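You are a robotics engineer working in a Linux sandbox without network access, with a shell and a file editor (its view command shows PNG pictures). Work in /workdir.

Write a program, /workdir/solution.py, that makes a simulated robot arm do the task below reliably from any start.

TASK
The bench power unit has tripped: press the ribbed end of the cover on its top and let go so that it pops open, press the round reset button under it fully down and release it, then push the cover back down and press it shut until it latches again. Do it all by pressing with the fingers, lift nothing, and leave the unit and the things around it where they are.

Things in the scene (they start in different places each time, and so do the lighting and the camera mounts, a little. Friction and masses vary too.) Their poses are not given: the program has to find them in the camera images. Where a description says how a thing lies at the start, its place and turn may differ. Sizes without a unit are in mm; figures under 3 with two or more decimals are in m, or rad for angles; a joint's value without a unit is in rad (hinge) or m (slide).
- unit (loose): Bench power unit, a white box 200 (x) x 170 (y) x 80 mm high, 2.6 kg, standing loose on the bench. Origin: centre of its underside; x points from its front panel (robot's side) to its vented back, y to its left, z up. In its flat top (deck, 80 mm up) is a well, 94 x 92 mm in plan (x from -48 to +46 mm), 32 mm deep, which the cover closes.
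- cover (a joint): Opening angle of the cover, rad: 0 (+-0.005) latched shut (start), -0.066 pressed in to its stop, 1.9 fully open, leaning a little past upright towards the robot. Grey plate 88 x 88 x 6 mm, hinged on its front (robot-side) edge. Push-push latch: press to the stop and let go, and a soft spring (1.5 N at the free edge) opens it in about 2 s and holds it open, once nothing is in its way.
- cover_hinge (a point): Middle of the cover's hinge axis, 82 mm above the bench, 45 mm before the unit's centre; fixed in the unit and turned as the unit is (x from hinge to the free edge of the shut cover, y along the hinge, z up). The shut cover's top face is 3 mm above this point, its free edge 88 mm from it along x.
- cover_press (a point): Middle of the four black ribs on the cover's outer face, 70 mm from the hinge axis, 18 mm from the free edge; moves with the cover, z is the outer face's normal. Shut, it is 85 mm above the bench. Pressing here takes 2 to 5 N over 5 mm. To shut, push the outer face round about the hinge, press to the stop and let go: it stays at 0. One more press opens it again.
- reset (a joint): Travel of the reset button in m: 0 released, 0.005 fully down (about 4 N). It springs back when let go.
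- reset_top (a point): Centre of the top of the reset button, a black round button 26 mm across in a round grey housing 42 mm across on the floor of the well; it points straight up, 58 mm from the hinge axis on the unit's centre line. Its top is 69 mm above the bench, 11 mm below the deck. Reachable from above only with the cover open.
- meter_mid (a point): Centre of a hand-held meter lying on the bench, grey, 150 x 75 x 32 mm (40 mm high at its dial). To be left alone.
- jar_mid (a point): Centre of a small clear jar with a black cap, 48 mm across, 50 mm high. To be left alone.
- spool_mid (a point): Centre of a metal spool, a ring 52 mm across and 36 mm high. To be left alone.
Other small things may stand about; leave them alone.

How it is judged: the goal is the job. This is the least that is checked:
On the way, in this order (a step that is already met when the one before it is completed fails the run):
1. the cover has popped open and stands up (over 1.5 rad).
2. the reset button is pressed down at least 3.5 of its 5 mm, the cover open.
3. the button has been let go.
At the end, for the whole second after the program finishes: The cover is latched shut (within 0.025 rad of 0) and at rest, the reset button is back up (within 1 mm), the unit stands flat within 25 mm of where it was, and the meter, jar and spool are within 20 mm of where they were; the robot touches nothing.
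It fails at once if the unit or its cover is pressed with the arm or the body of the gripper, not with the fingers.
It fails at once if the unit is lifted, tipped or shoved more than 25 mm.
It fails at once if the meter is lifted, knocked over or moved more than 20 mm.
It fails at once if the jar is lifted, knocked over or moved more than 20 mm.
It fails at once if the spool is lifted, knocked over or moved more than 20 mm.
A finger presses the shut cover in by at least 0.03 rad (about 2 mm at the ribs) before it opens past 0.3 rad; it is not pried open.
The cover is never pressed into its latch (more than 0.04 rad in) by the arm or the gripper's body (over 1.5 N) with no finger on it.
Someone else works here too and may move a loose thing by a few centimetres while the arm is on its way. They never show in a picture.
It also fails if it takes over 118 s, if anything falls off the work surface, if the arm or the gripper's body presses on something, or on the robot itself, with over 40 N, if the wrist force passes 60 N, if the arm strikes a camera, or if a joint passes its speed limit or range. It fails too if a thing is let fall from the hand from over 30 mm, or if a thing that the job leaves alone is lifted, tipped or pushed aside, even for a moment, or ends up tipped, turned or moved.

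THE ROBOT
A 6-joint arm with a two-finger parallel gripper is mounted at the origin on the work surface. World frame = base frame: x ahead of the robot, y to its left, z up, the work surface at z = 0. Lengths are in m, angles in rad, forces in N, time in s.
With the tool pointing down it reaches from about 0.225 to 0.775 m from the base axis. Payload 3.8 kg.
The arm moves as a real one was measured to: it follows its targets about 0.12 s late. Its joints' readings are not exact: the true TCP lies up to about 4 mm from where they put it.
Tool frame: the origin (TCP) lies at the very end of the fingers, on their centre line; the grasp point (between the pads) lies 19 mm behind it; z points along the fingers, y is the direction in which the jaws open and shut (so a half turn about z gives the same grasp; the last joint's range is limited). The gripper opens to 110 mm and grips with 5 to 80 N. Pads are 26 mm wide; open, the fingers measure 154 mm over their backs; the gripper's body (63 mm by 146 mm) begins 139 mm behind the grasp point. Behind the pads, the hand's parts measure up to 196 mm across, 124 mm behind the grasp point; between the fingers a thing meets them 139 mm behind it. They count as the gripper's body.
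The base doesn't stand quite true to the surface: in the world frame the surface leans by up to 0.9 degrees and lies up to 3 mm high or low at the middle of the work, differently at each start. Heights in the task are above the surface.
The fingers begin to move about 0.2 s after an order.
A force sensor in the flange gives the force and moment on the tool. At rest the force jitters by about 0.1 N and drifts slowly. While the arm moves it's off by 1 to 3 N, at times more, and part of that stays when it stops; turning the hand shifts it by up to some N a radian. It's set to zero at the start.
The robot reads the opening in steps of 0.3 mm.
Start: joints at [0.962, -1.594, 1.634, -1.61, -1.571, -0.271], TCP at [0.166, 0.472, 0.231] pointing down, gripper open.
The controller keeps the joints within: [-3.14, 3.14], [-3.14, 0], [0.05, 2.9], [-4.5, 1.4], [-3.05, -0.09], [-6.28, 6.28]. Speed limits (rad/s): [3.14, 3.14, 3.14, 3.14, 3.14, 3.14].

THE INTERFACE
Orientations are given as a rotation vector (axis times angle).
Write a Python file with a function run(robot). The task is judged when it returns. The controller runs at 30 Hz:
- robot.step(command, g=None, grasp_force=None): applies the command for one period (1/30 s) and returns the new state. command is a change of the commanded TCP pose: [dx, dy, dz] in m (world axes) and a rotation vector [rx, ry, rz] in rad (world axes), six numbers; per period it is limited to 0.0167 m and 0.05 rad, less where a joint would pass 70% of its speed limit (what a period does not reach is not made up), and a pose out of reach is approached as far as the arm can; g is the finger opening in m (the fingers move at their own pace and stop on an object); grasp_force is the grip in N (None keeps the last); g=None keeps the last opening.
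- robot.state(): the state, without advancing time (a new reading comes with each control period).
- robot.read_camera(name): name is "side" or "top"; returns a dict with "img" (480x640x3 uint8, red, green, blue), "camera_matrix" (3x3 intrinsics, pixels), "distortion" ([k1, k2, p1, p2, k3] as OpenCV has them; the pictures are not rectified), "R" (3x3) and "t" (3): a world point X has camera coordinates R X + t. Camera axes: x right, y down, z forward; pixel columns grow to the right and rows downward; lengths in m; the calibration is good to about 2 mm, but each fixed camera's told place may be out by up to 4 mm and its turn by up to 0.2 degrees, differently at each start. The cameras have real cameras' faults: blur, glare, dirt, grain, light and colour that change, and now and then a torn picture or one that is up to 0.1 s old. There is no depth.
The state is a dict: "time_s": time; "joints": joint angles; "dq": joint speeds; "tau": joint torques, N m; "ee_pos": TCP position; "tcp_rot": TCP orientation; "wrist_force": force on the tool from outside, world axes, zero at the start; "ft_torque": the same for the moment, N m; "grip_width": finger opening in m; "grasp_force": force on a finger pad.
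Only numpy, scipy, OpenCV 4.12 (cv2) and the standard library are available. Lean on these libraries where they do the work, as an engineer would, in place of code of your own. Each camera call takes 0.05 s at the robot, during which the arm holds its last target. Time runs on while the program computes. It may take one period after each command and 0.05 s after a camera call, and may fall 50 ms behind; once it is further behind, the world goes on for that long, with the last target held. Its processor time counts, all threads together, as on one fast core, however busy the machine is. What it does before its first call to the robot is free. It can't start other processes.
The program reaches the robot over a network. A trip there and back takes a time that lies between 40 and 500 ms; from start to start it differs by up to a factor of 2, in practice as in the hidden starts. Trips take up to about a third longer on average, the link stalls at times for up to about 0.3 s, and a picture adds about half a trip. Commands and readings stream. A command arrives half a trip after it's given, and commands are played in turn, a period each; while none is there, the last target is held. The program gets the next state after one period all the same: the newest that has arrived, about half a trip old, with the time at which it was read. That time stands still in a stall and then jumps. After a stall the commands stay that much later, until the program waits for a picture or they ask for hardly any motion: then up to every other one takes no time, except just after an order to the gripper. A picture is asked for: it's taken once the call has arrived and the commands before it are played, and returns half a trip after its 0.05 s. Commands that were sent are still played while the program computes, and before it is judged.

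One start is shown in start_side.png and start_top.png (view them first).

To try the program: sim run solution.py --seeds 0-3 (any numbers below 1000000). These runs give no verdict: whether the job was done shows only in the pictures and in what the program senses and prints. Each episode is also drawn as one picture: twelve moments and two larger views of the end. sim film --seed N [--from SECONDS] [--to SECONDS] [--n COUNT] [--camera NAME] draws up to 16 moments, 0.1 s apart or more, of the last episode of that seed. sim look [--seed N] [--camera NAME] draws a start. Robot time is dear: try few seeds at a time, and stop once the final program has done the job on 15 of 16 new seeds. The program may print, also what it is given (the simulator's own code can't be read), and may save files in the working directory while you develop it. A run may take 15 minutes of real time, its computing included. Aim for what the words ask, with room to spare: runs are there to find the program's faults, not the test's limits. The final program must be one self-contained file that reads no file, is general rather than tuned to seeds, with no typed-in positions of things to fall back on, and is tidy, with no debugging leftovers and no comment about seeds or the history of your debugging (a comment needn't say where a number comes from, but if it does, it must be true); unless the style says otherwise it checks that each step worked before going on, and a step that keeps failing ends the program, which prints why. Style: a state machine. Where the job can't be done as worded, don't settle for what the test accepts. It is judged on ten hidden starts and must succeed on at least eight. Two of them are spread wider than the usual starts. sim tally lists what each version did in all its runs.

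View /workdir/start_side.png

View /workdir/start_top.png

```bash
cd /workdir; ls -la; sim --help; sim run --help; sim look --help; sim film --help; python3 -c "import numpy, scipy, cv2; print(numpy.__version__, scipy.__version__, cv2.__version__)"; nproc
```

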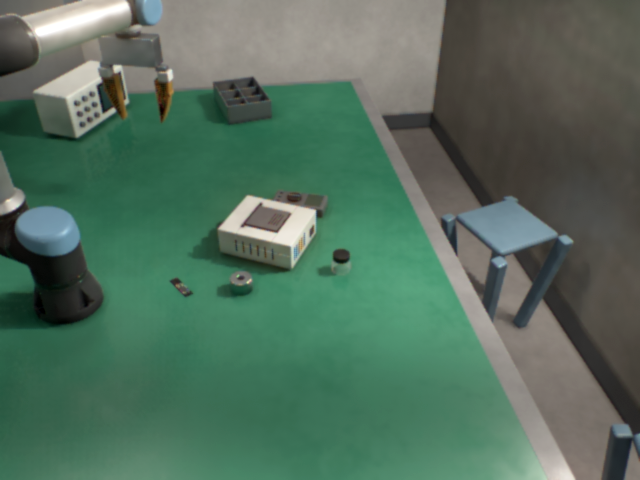

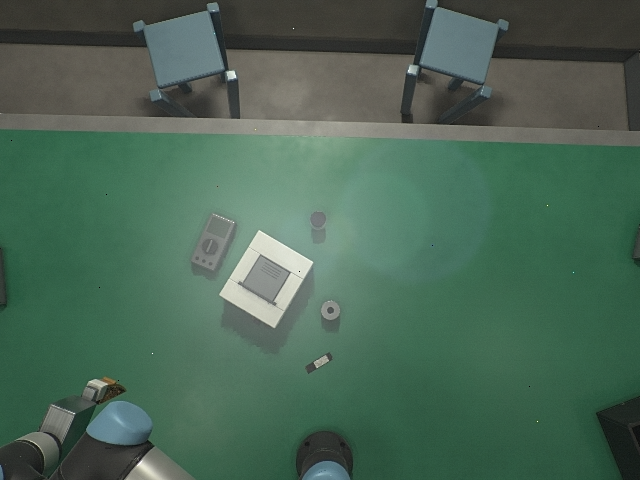

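```text
total 668
drwxr-xr-x  3 agent agent   4096 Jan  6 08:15 .
drwxr-xr-x 23 root  root    4096 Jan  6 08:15 ..
drwxr-xr-x  2 agent agent   4096 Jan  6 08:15 pics
-rw-r--r--  1 agent agent 275752 Jan  1  1970 start_side.png
-rw-r--r--  1 agent agent 391182 Jan  1  1970 start_top.png
usage: sim [-h] {run,look,film,tally} ...

positional arguments:
  {run,look,film,tally}

options:
  -h, --help            show this help message and exit
usage: sim run [-h] [--seeds SEEDS] [--film] program

positional arguments:
  program

options:
  -h, --help     show this help message and exit
  --seeds SEEDS
  --film
usage: sim look [-h] [--seed SEED] [--camera CAMERA]

options:
  -h, --help       show this help message and exit
  --seed SEED
  --camera CAMERA
usage: sim film [-h] [--seed SEED] [--from START] [--to STOP] [--n N]
                [--camera CAMERA]

options:
  -h, --help       show this help message and exit
  --seed SEED
  --from START
  --to STOP
  --n N
  --camera CAMERA
2.3.5 1.16.1 4.12.0
4
```

```bash
cd /workdir; mkdir -p data; cat > grab.py <<'E'
import numpy as np, pickle, time, os
def run(robot):
    s=robot.state(); print(s)
    out=[]
    for k in range(3):
        for n in ("top","side"):
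            c=robot.read_camera(n); c=dict(c); c['name']=n; out.append(c)
            print(n, robot.state()['time_s'])
    for c in out[:2]:
        print({k:np.round(v,4).tolist() for k,v in c.items() if k not in('img','name')})
    i=len(os.listdir('data'))
    pickle.dump(out,open(f'data/g{i}_{os.getpid()}.pkl','wb'))
E
sim run grab.py --seeds 0-3; ls data pics; sim look --seed 5
```

```text
seed 0: ran (3.92 s)
  peaks (forces smoothed over 0.04 s; joint_speed as a share of its limit): {'wrist_N': 0.02, 'joint_speed': 0.0}
  printed:
    {'time_s': 0.0, 'joints': array([ 0.961692, -1.594308,  1.633812, -1.610292, -1.5708  , -0.27132 ]), 'dq': array([ 4.37834003e-04, -3.41935455e-04, -5.59296077e-04, -4.53593409e-04,
           -2.07298537e-04, -2.23624625e-05]), 'tau': array([-8.61642966e-03, -2.38840144e+01, -2.45529749e+01, -2.81292202e+00,
           -2.17198246e-02,  3.65907660e-03]), 'ee_pos': array([0.16569587, 0.4717364 , 0.23110016]), 'tcp_rot': array([ 1.81642714e+00, -2.56323144e+00,  9.85528722e-06]), 'wrist_force': array([0., 0., 0.]), 'ft_torque': array([-5.50390926e-05, -7.74417616e-04,  4.68453270e-04]), 'grasp_force': 0.0, 'grip_width': 0.110416}
    top 0.3167
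    side 0.75
    top 1.175
    side 1.6167
    top 2.0583
    side 2.4917
    {'camera_matrix': [[432.1133, 0.0, 324.1533], [0.0, 431.5667, 239.7867], [0.0, 0.0, 1.0]], 'distortion': [-0.0562, 0.0644, 0.0006, 0.0008, -0.0208], 'R': [[-0.0059, -1.0, -0.0062], [-0.993, 0.0066, -0.1175], [0.1176, 0.0055, -0.9931]], 't': [0.0209, 0.5844, 1.1525]}
    {'camera_matrix': [[612.0667, 0.0, 318.9667], [0.0, 611.2933, 246.06], [0.0, 0.0, 1.0]], 'distortion': [0.0, 0.0, 0.0, 0.0, 0.0], 'R': [[0.9896, -0.1434, 0.0068], [-0.079, -0.5834, -0.8083], [0.1199, 0.7994, -0.5887]], 't': [-0.5737, 0.1225, 1.4373]}
seed 1: ran (3.8 s)
  peaks (forces smoothed over 0.04 s; joint_speed as a share of its limit): {'wrist_N': 0.02, 'joint_speed': 0.0}
  printed:
    {'time_s': 0.0, 'joints': array([ 0.961704, -1.594296,  1.6338  , -1.610304, -1.5708  , -0.271296]), 'dq': array([-2.61670607e-04,  1.47894663e-04, -4.94861638e-04, -7.56002337e-05,
            7.15485449e-04,  8.06888111e-04]), 'tau': array([-3.58490118e-01, -2.32717370e+01, -2.45967941e+01, -2.84945607e+00,
           -2.39921293e-02,  8.38553718e-03]), 'ee_pos': array([0.16569547, 0.47174592, 0.23110148]), 'tcp_rot': array([-1.81641285e+00,  2.56324389e+00, -3.47701333e-06]), 'wrist_force': array([0., 0., 0.]), 'ft_torque': array([0.00897594, 0.00598362, 0.00338223]), 'grasp_force': 0.0, 'grip_width': 0.110416}
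    top 0.3083
    side 0.7083
    top 1.1333
    side 1.55
    top 1.9583
    side 2.3833
    {'camera_matrix': [[432.1133, 0.0, 324.1533], [0.0, 431.5667, 239.7867], [0.0, 0.0, 1.0]], 'distortion': [-0.0562, 0.0644, 0.0006, 0.0008, -0.0208], 'R': [[-0.0201, -0.9998, -0.0009], [-0.9932, 0.0201, -0.1145], [0.1145, -0.0014, -0.9934]], 't': [0.0417, 0.5828, 1.1759]}
    {'camera_matrix': [[612.0667, 0.0, 318.9667], [0.0, 611.2933, 246.06], [0.0, 0.0, 1.0]], 'distortion': [0.0, 0.0, 0.0, 0.0, 0.0], 'R': [[0.9858, -0.1644, -0.0342], [-0.1264, -0.5929, -0.7953], [0.1105, 0.7883, -0.6053]], 't': [-0.5641, 0.1528, 1.439]}
seed 2: ran (3.52 s)
  peaks (forces smoothed over 0.04 s; joint_speed as a share of its limit): {'wrist_N': 0.03, 'joint_speed': 0.0}
  printed:
    {'time_s': 0.0, 'joints': array([ 0.961716, -1.594296,  1.633812, -1.610292, -1.570812, -0.271284]), 'dq': array([ 9.17173203e-05, -8.47719472e-05,  2.70587670e-04,  3.17820815e-04,
            6.31333181e-04, -8.28968839e-04]), 'tau': array([ 7.43417704e-02, -2.40472685e+01, -2.45408132e+01, -2.80494927e+00,
           -1.77749269e-02, -6.45725399e-03]), 'ee_pos': array([0.16568838, 0.4717387 , 0.23109438]), 'tcp_rot': array([ 1.81640758e+00, -2.56323644e+00,  3.39716347e-05]), 'wrist_force': array([0., 0., 0.]), 'ft_torque': array([-0.00013779,  0.00130401,  0.00098334]), 'grasp_force': 0.0, 'grip_width': 0.110416}
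    top 0.25
    side 0.625
    top 1.0083
    side 1.3833
    top 1.7583
    side 2.1167
    {'camera_matrix': [[432.1133, 0.0, 324.1533], [0.0, 431.5667, 239.7867], [0.0, 0.0, 1.0]], 'distortion': [-0.0562, 0.0644, 0.0006, 0.0008, -0.0208], 'R': [[0.0148, -0.9998, 0.0167], [-0.9922, -0.0168, -0.1239], [0.1241, -0.0148, -0.9922]], 't': [0.0086, 0.5863, 1.1723]}
    {'camera_matrix': [[612.0667, 0.0, 318.9667], [0.0, 611.2933, 246.06], [0.0, 0.0, 1.0]], 'distortion': [0.0, 0.0, 0.0, 0.0, 0.0], 'R': [[0.9877, -0.1558, 0.0114], [-0.086, -0.6035, -0.7927], [0.1304, 0.782, -0.6094]], 't': [-0.5822, 0.119, 1.4399]}
seed 3: ran (3.98 s)
  peaks (forces smoothed over 0.04 s; joint_speed as a share of its limit): {'wrist_N': 0.03, 'joint_speed': 0.0}
  printed:
    {'time_s': 0.0, 'joints': array([ 0.961704, -1.594296,  1.6338  , -1.610304, -1.570788, -0.271296]), 'dq': array([-5.75333016e-04,  6.36453689e-04, -9.34552070e-06, -2.31956051e-04,
           -1.13501975e-04, -5.91506483e-04]), 'tau': array([ 4.21948168e-01, -2.41476983e+01, -2.45345970e+01, -2.78867406e+00,
            2.17983124e-02, -1.28868381e-03]), 'ee_pos': array([0.16569211, 0.47174827, 0.23110148]), 'tcp_rot': array([-1.81641520e+00,  2.56324720e+00,  1.42605321e-05]), 'wrist_force': array([0., 0., 0.]), 'ft_torque': array([-0.00706626,  0.00110677,  0.00538679]), 'grasp_force': 0.0, 'grip_width': 0.110416}
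    top 0.3167
    side 0.7667
    top 1.2167
    side 1.65
    top 2.0917
    side 2.55
    {'camera_matrix': [[432.1133, 0.0, 324.1533], [0.0, 431.5667, 239.7867], [0.0, 0.0, 1.0]], 'distortion': [-0.0562, 0.0644, 0.0006, 0.0008, -0.0208], 'R': [[0.0234, -0.9996, -0.013], [-0.994, -0.0219, -0.1073], [0.107, 0.0155, -0.9941]], 't': [0.0323, 0.5645, 1.1794]}
    {'camera_matrix': [[612.0667, 0.0, 318.9667], [0.0, 611.2933, 246.06], [0.0, 0.0, 1.0]], 'distortion': [0.0, 0.0, 0.0, 0.0, 0.0], 'R': [[0.9881, -0.1522, 0.0224], [-0.0728, -0.5905, -0.8037], [0.1356, 0.7925, -0.5946]], 't': [-0.5597, 0.1173, 1.4109]}
4 run
data:
g0_888.pkl
g1_884.pkl
g2_886.pkl
g3_885.pkl

pics:
picture: /workdir/pics/look_1.png
```

```bash
cd /workdir; cat > v.py <<'E'
import pickle,glob,cv2,numpy as np
rows=[]
for f in sorted(glob.glob('data/g*.pkl')):
    d=pickle.load(open(f,'rb')); r=[]
    for c in d[:2]:
        im=c['img']; P=c['camera_matrix']@(c['R']@np.array([.52,0.0,.08])+c['t']); u,v=(P[:2]/P[2]).astype(int)
        r.append(cv2.resize(im[v-100:v+100,u-140:u+140],None,fx=3,fy=3,interpolation=cv2.INTER_CUBIC))
    rows.append(np.hstack(r))
cv2.imwrite('pics/a.png',np.vstack(rows[:2])[...,::-1]);cv2.imwrite('pics/b.png',np.vstack(rows[2:4])[...,::-1])
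E
python3 v.py
```

View /workdir/pics/a.png

View /workdir/pics/b.png

View /workdir/pics/look_1.png

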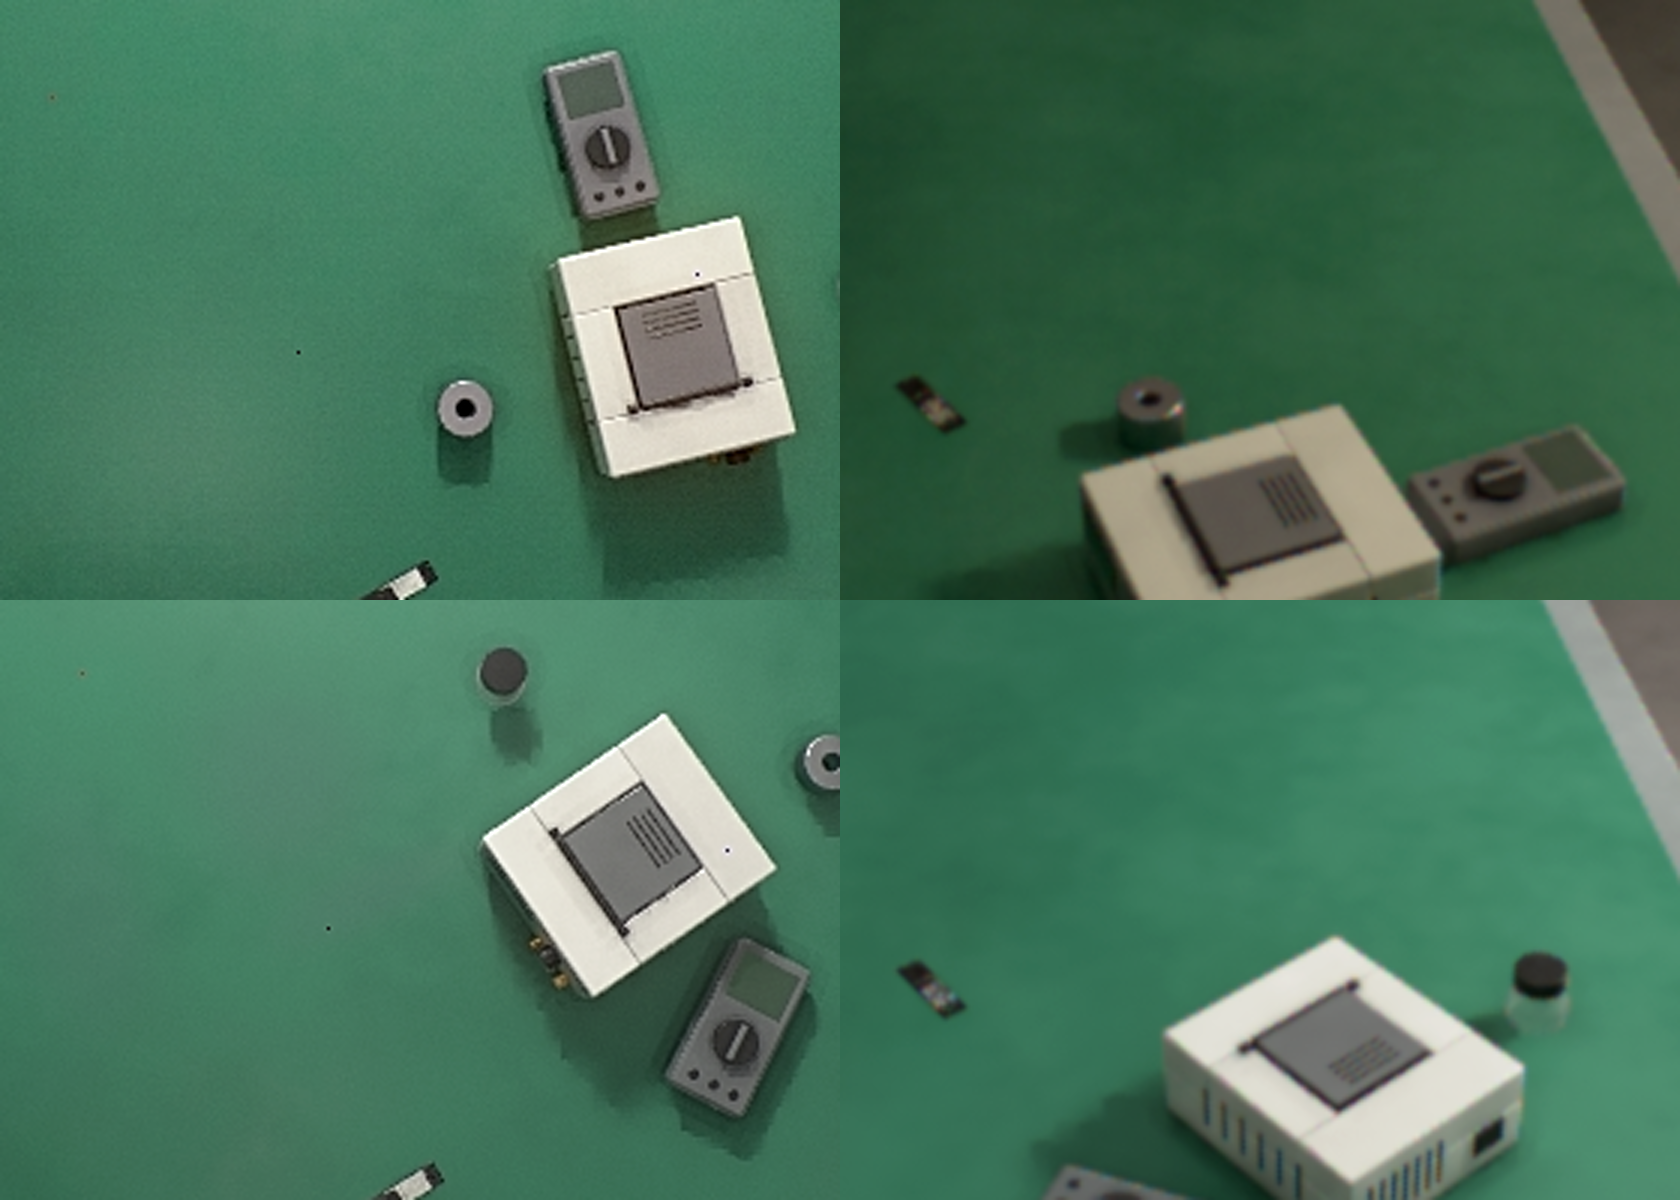

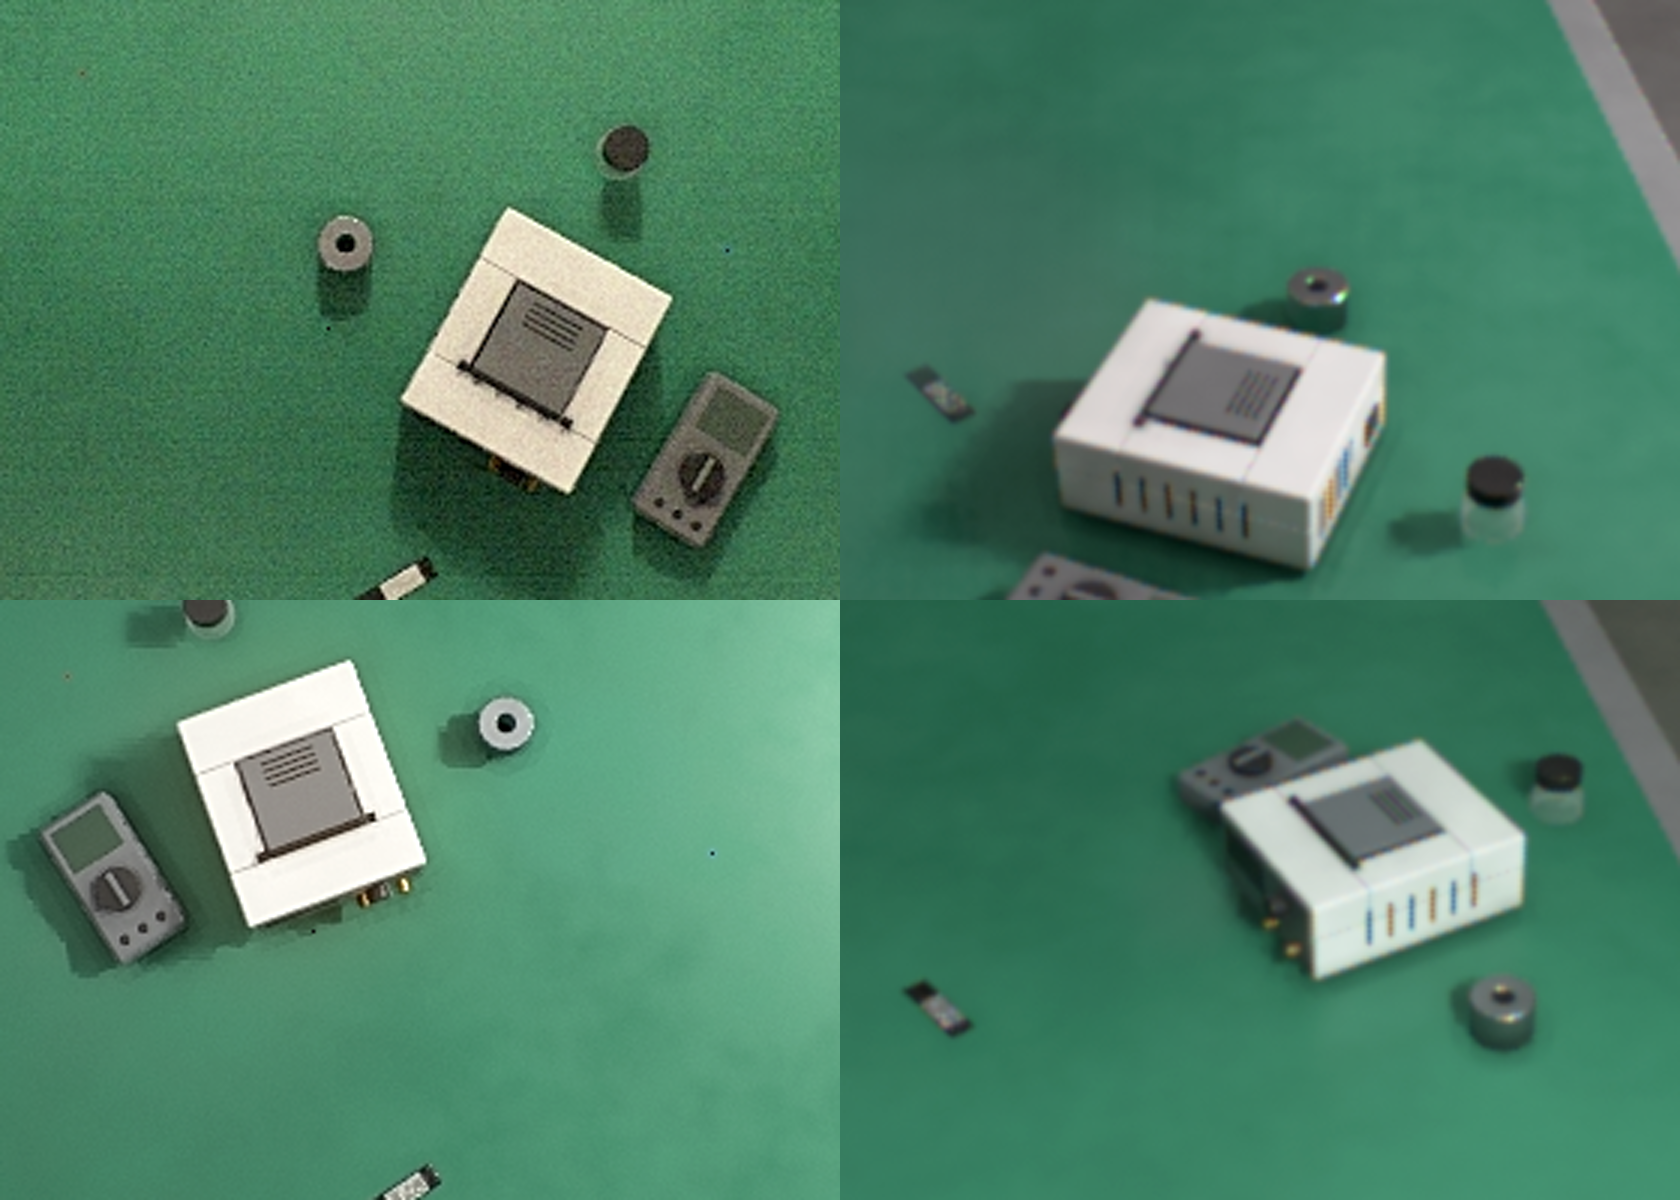

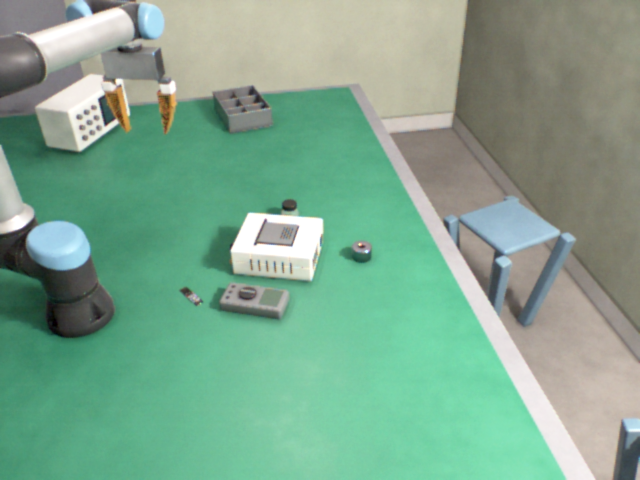

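```bash
cd /workdir; cat > vis.py <<'E'
import cv2
import numpy as np
from scipy.ndimage import map_coordinates
from scipy.optimize import least_squares
from scipy.spatial.transform import Rotation

HALF_X, HALF_Y, DECK = 0.100, 0.085, 0.080
WELL_X, WELL_Y = (-0.048, 0.046), 0.046
HINGE = np.array([-0.045, 0.0, 0.082])

def to_world(pose, points):
    return Rotation.from_euler("z", pose[2]).apply(points) + [pose[0], pose[1], 0.0]

class Picture:
    def __init__(self, shot):
        self.shot = shot
        self.red = cv2.GaussianBlur(shot["img"][..., 0].astype(np.float32), (0, 0), 0.7)
        self.eye = -shot["R"].T @ shot["t"]
    def project(self, points):
        s = self.shot
        p = np.asarray(points, float)
        c = p.reshape(-1, 3) @ s["R"].T + s["t"]
        px, _ = cv2.projectPoints(c, np.zeros(3), np.zeros(3), s["camera_matrix"], np.asarray(s["distortion"],float))
        return px.reshape(p.shape[:-1] + (2,))
    def sample(self, px):
        return map_coordinates(self.red, [px[..., 1], px[..., 0]], order=1, mode="nearest")

def search(pic):
    cell=0.005
    xs, ys = np.arange(0.05, 0.95, cell), np.arange(-0.65, 0.65, cell)
    gx, gy = np.meshgrid(xs, ys, indexing="ij")
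    plan = pic.sample(pic.project(np.dstack([gx, gy, np.full_like(gx, DECK)])))
    k = np.arange(-28, 29)*cell
    tx, ty = np.meshgrid(k, k, indexing="ij")
    best=(-1,None)
    for yaw in np.radians(np.arange(-90, 90, 5)):
        u = np.abs(tx*np.cos(yaw)+ty*np.sin(yaw)); v=np.abs(ty*np.cos(yaw)-tx*np.sin(yaw))
        t = ((u<HALF_X)&(v<HALF_Y)&((u>WELL_Y)|(v>WELL_Y))).astype(np.float32)
        _,sc,_,(j,i)=cv2.minMaxLoc(cv2.matchTemplate(plan,t,cv2.TM_CCOEFF_NORMED))
        if sc>best[0]: best=(sc,np.array([xs[i+28],ys[j+28],yaw]))
    return best

def outline(pic, pose, shut):
    """points, along, dark-side direction"""
    eye = Rotation.from_euler("z", -pose[2]).apply(pic.eye - [pose[0], pose[1], 0.0])
    pts, dark = [], []
    def add(axis, sign, at, lo, hi, z, d, n):
        p = np.zeros((n,3)); p[:,axis]=at; p[:,1-axis]=np.linspace(lo,hi,n); p[:,2]=z
        v = np.zeros((n,3)); v[:,axis]=d
        pts.append(p); dark.append(v)
    for axis,(a,b) in enumerate([(HALF_X,HALF_Y),(HALF_Y,HALF_X)]):
        for sign in (-1,1):
            if (sign*eye[axis]-a)/eye[2] < 0.03:
                add(axis,sign,sign*a,-b+.008,b-.008,DECK,sign,24)
    for axis,sign,w,c in [(0,1,0.046,0.043),(1,1,0.046,0.044),(1,-1,0.046,0.044)]:
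        over = c + 0.005*(c-sign*eye[axis])/(eye[2]-DECK) if shut else 0
        add(axis,sign,sign*max(w,over),-.032,.034,DECK,-sign,12)
    return np.vstack(pts), np.vstack(dark)

def fit(pic, pose, shut=True):
    pose=np.array(pose,float)
    for reach in (5,2.5,2.5):
        pts,dark=outline(pic,pose,shut)
        along=np.cross(dark,[0,0,1])
        px=pic.project(to_world(pose,pts))
        t=pic.project(to_world(pose,pts+.001*along))-px
        d=pic.project(to_world(pose,pts+.001*dark))-px
        n=t[:,::-1]*[1,-1]; n*=(np.sign((n*d).sum(1))/np.linalg.norm(n,axis=1))[:,None]
        o=np.arange(-reach,reach+.01,.1)
        line=px[:,None]+o[None,:,None]*n[:,None]
        g=pic.sample(line-.75*n[:,None])-pic.sample(line+.75*n[:,None])
        white=np.median(pic.sample(px-4*n))
        k=g.argmax(1); ok=(g.max(1)>.1*white)&(k>0)&(k<len(o)-1)
        if ok.sum()<10: return pose,0,0
        e=px+o[k,None]*n
        def res(q):
            r=((e-pic.project(to_world(q[:3],pts)))*n).sum(1)-q[3]
            return np.append(r[ok],q[3])
        s=least_squares(res,[*pose,0],loss="cauchy",f_scale=.5,x_scale=[.002,.002,.03,1],max_nfev=12)
        pose=s.x[:3]
    return pose,(np.abs(s.fun[:-1])<.8).sum()/len(pts),s.x[3]
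E
cat > t1.py <<'E'
from vis import *
import pickle,glob,time
for f in sorted(glob.glob('data/g*.pkl')):
    d=pickle.load(open(f,'rb'))
    t=time.process_time();sc,p=search(Picture(d[0])); print(f,sc,p,time.process_time()-t)
    for c in d[::2]+d[1::2]:
        t=time.process_time();q,i,b=fit(Picture(c),p); print('  ',c['name'],np.round(q*[1000,1000,57.3],1),round(i,2),round(b,2),round(time.process_time()-t,3))
E
python3 t1.py
```

```text
data/g0_888.pkl 0.9075317978858948 [ 0.485      -0.225       0.26179939] 0.17668213500000007
   top [ 487.  -226.3   14.5] 1.0 -0.35 0.084
   top [ 487.  -226.4   14.5] 1.0 -0.35 0.08
   top [ 487.  -226.4   14.5] 1.0 -0.36 0.076
   side [ 486.7 -235.3   14.9] 1.0 -0.22 0.084
   side [ 486.7 -235.3   14.9] 1.0 -0.24 0.087
   side [ 486.7 -235.3   14.9] 1.0 -0.24 0.082
data/g1_884.pkl 0.925603449344635 [ 0.56       -0.18       -0.95993109] 0.12337055499999972
   top [ 561.9 -181.7  -56. ] 1.0 -0.34 0.09
   top [ 561.9 -181.7  -56. ] 1.0 -0.34 0.089
   top [ 561.9 -181.7  -56. ] 1.0 -0.34 0.086
   side [ 556.4 -183.5  -56.2] 0.99 0.05 0.069
   side [ 556.5 -183.5  -56.2] 0.99 0.05 0.071
   side [ 556.5 -183.5  -56.2] 1.0 0.06 0.075
data/g2_886.pkl 0.9011533856391907 [ 0.48       -0.1        -0.52359878] 0.11978943100000006
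   top [ 480.5 -102.5  -28.1] 0.98 -0.18 0.076
   top [ 480.4 -102.5  -28.1] 1.0 -0.2 0.078
   top [ 480.5 -102.5  -28.1] 0.98 -0.19 0.077
   side [ 478.8 -104.9  -27.7] 0.99 0.14 0.076
   side [ 478.8 -104.9  -27.7] 0.98 0.14 0.076
   side [ 478.8 -104.9  -27.7] 0.98 0.13 0.079
data/g3_885.pkl 0.9134660363197327 [0.62       0.11       0.34906585] 0.12135639099999995
   top [621.9 108.9  19.1] 1.0 -0.39 0.075
   top [621.9 108.9  19.1] 1.0 -0.4 0.071
   top [621.8 108.9  19.1] 1.0 -0.39 0.071
   side [623.9  93.9  18.8] 0.99 -0.06 0.071
   side [623.8  93.9  18.8] 0.99 -0.06 0.072
   side [623.9  94.   18.8] 0.99 -0.07 0.068
```

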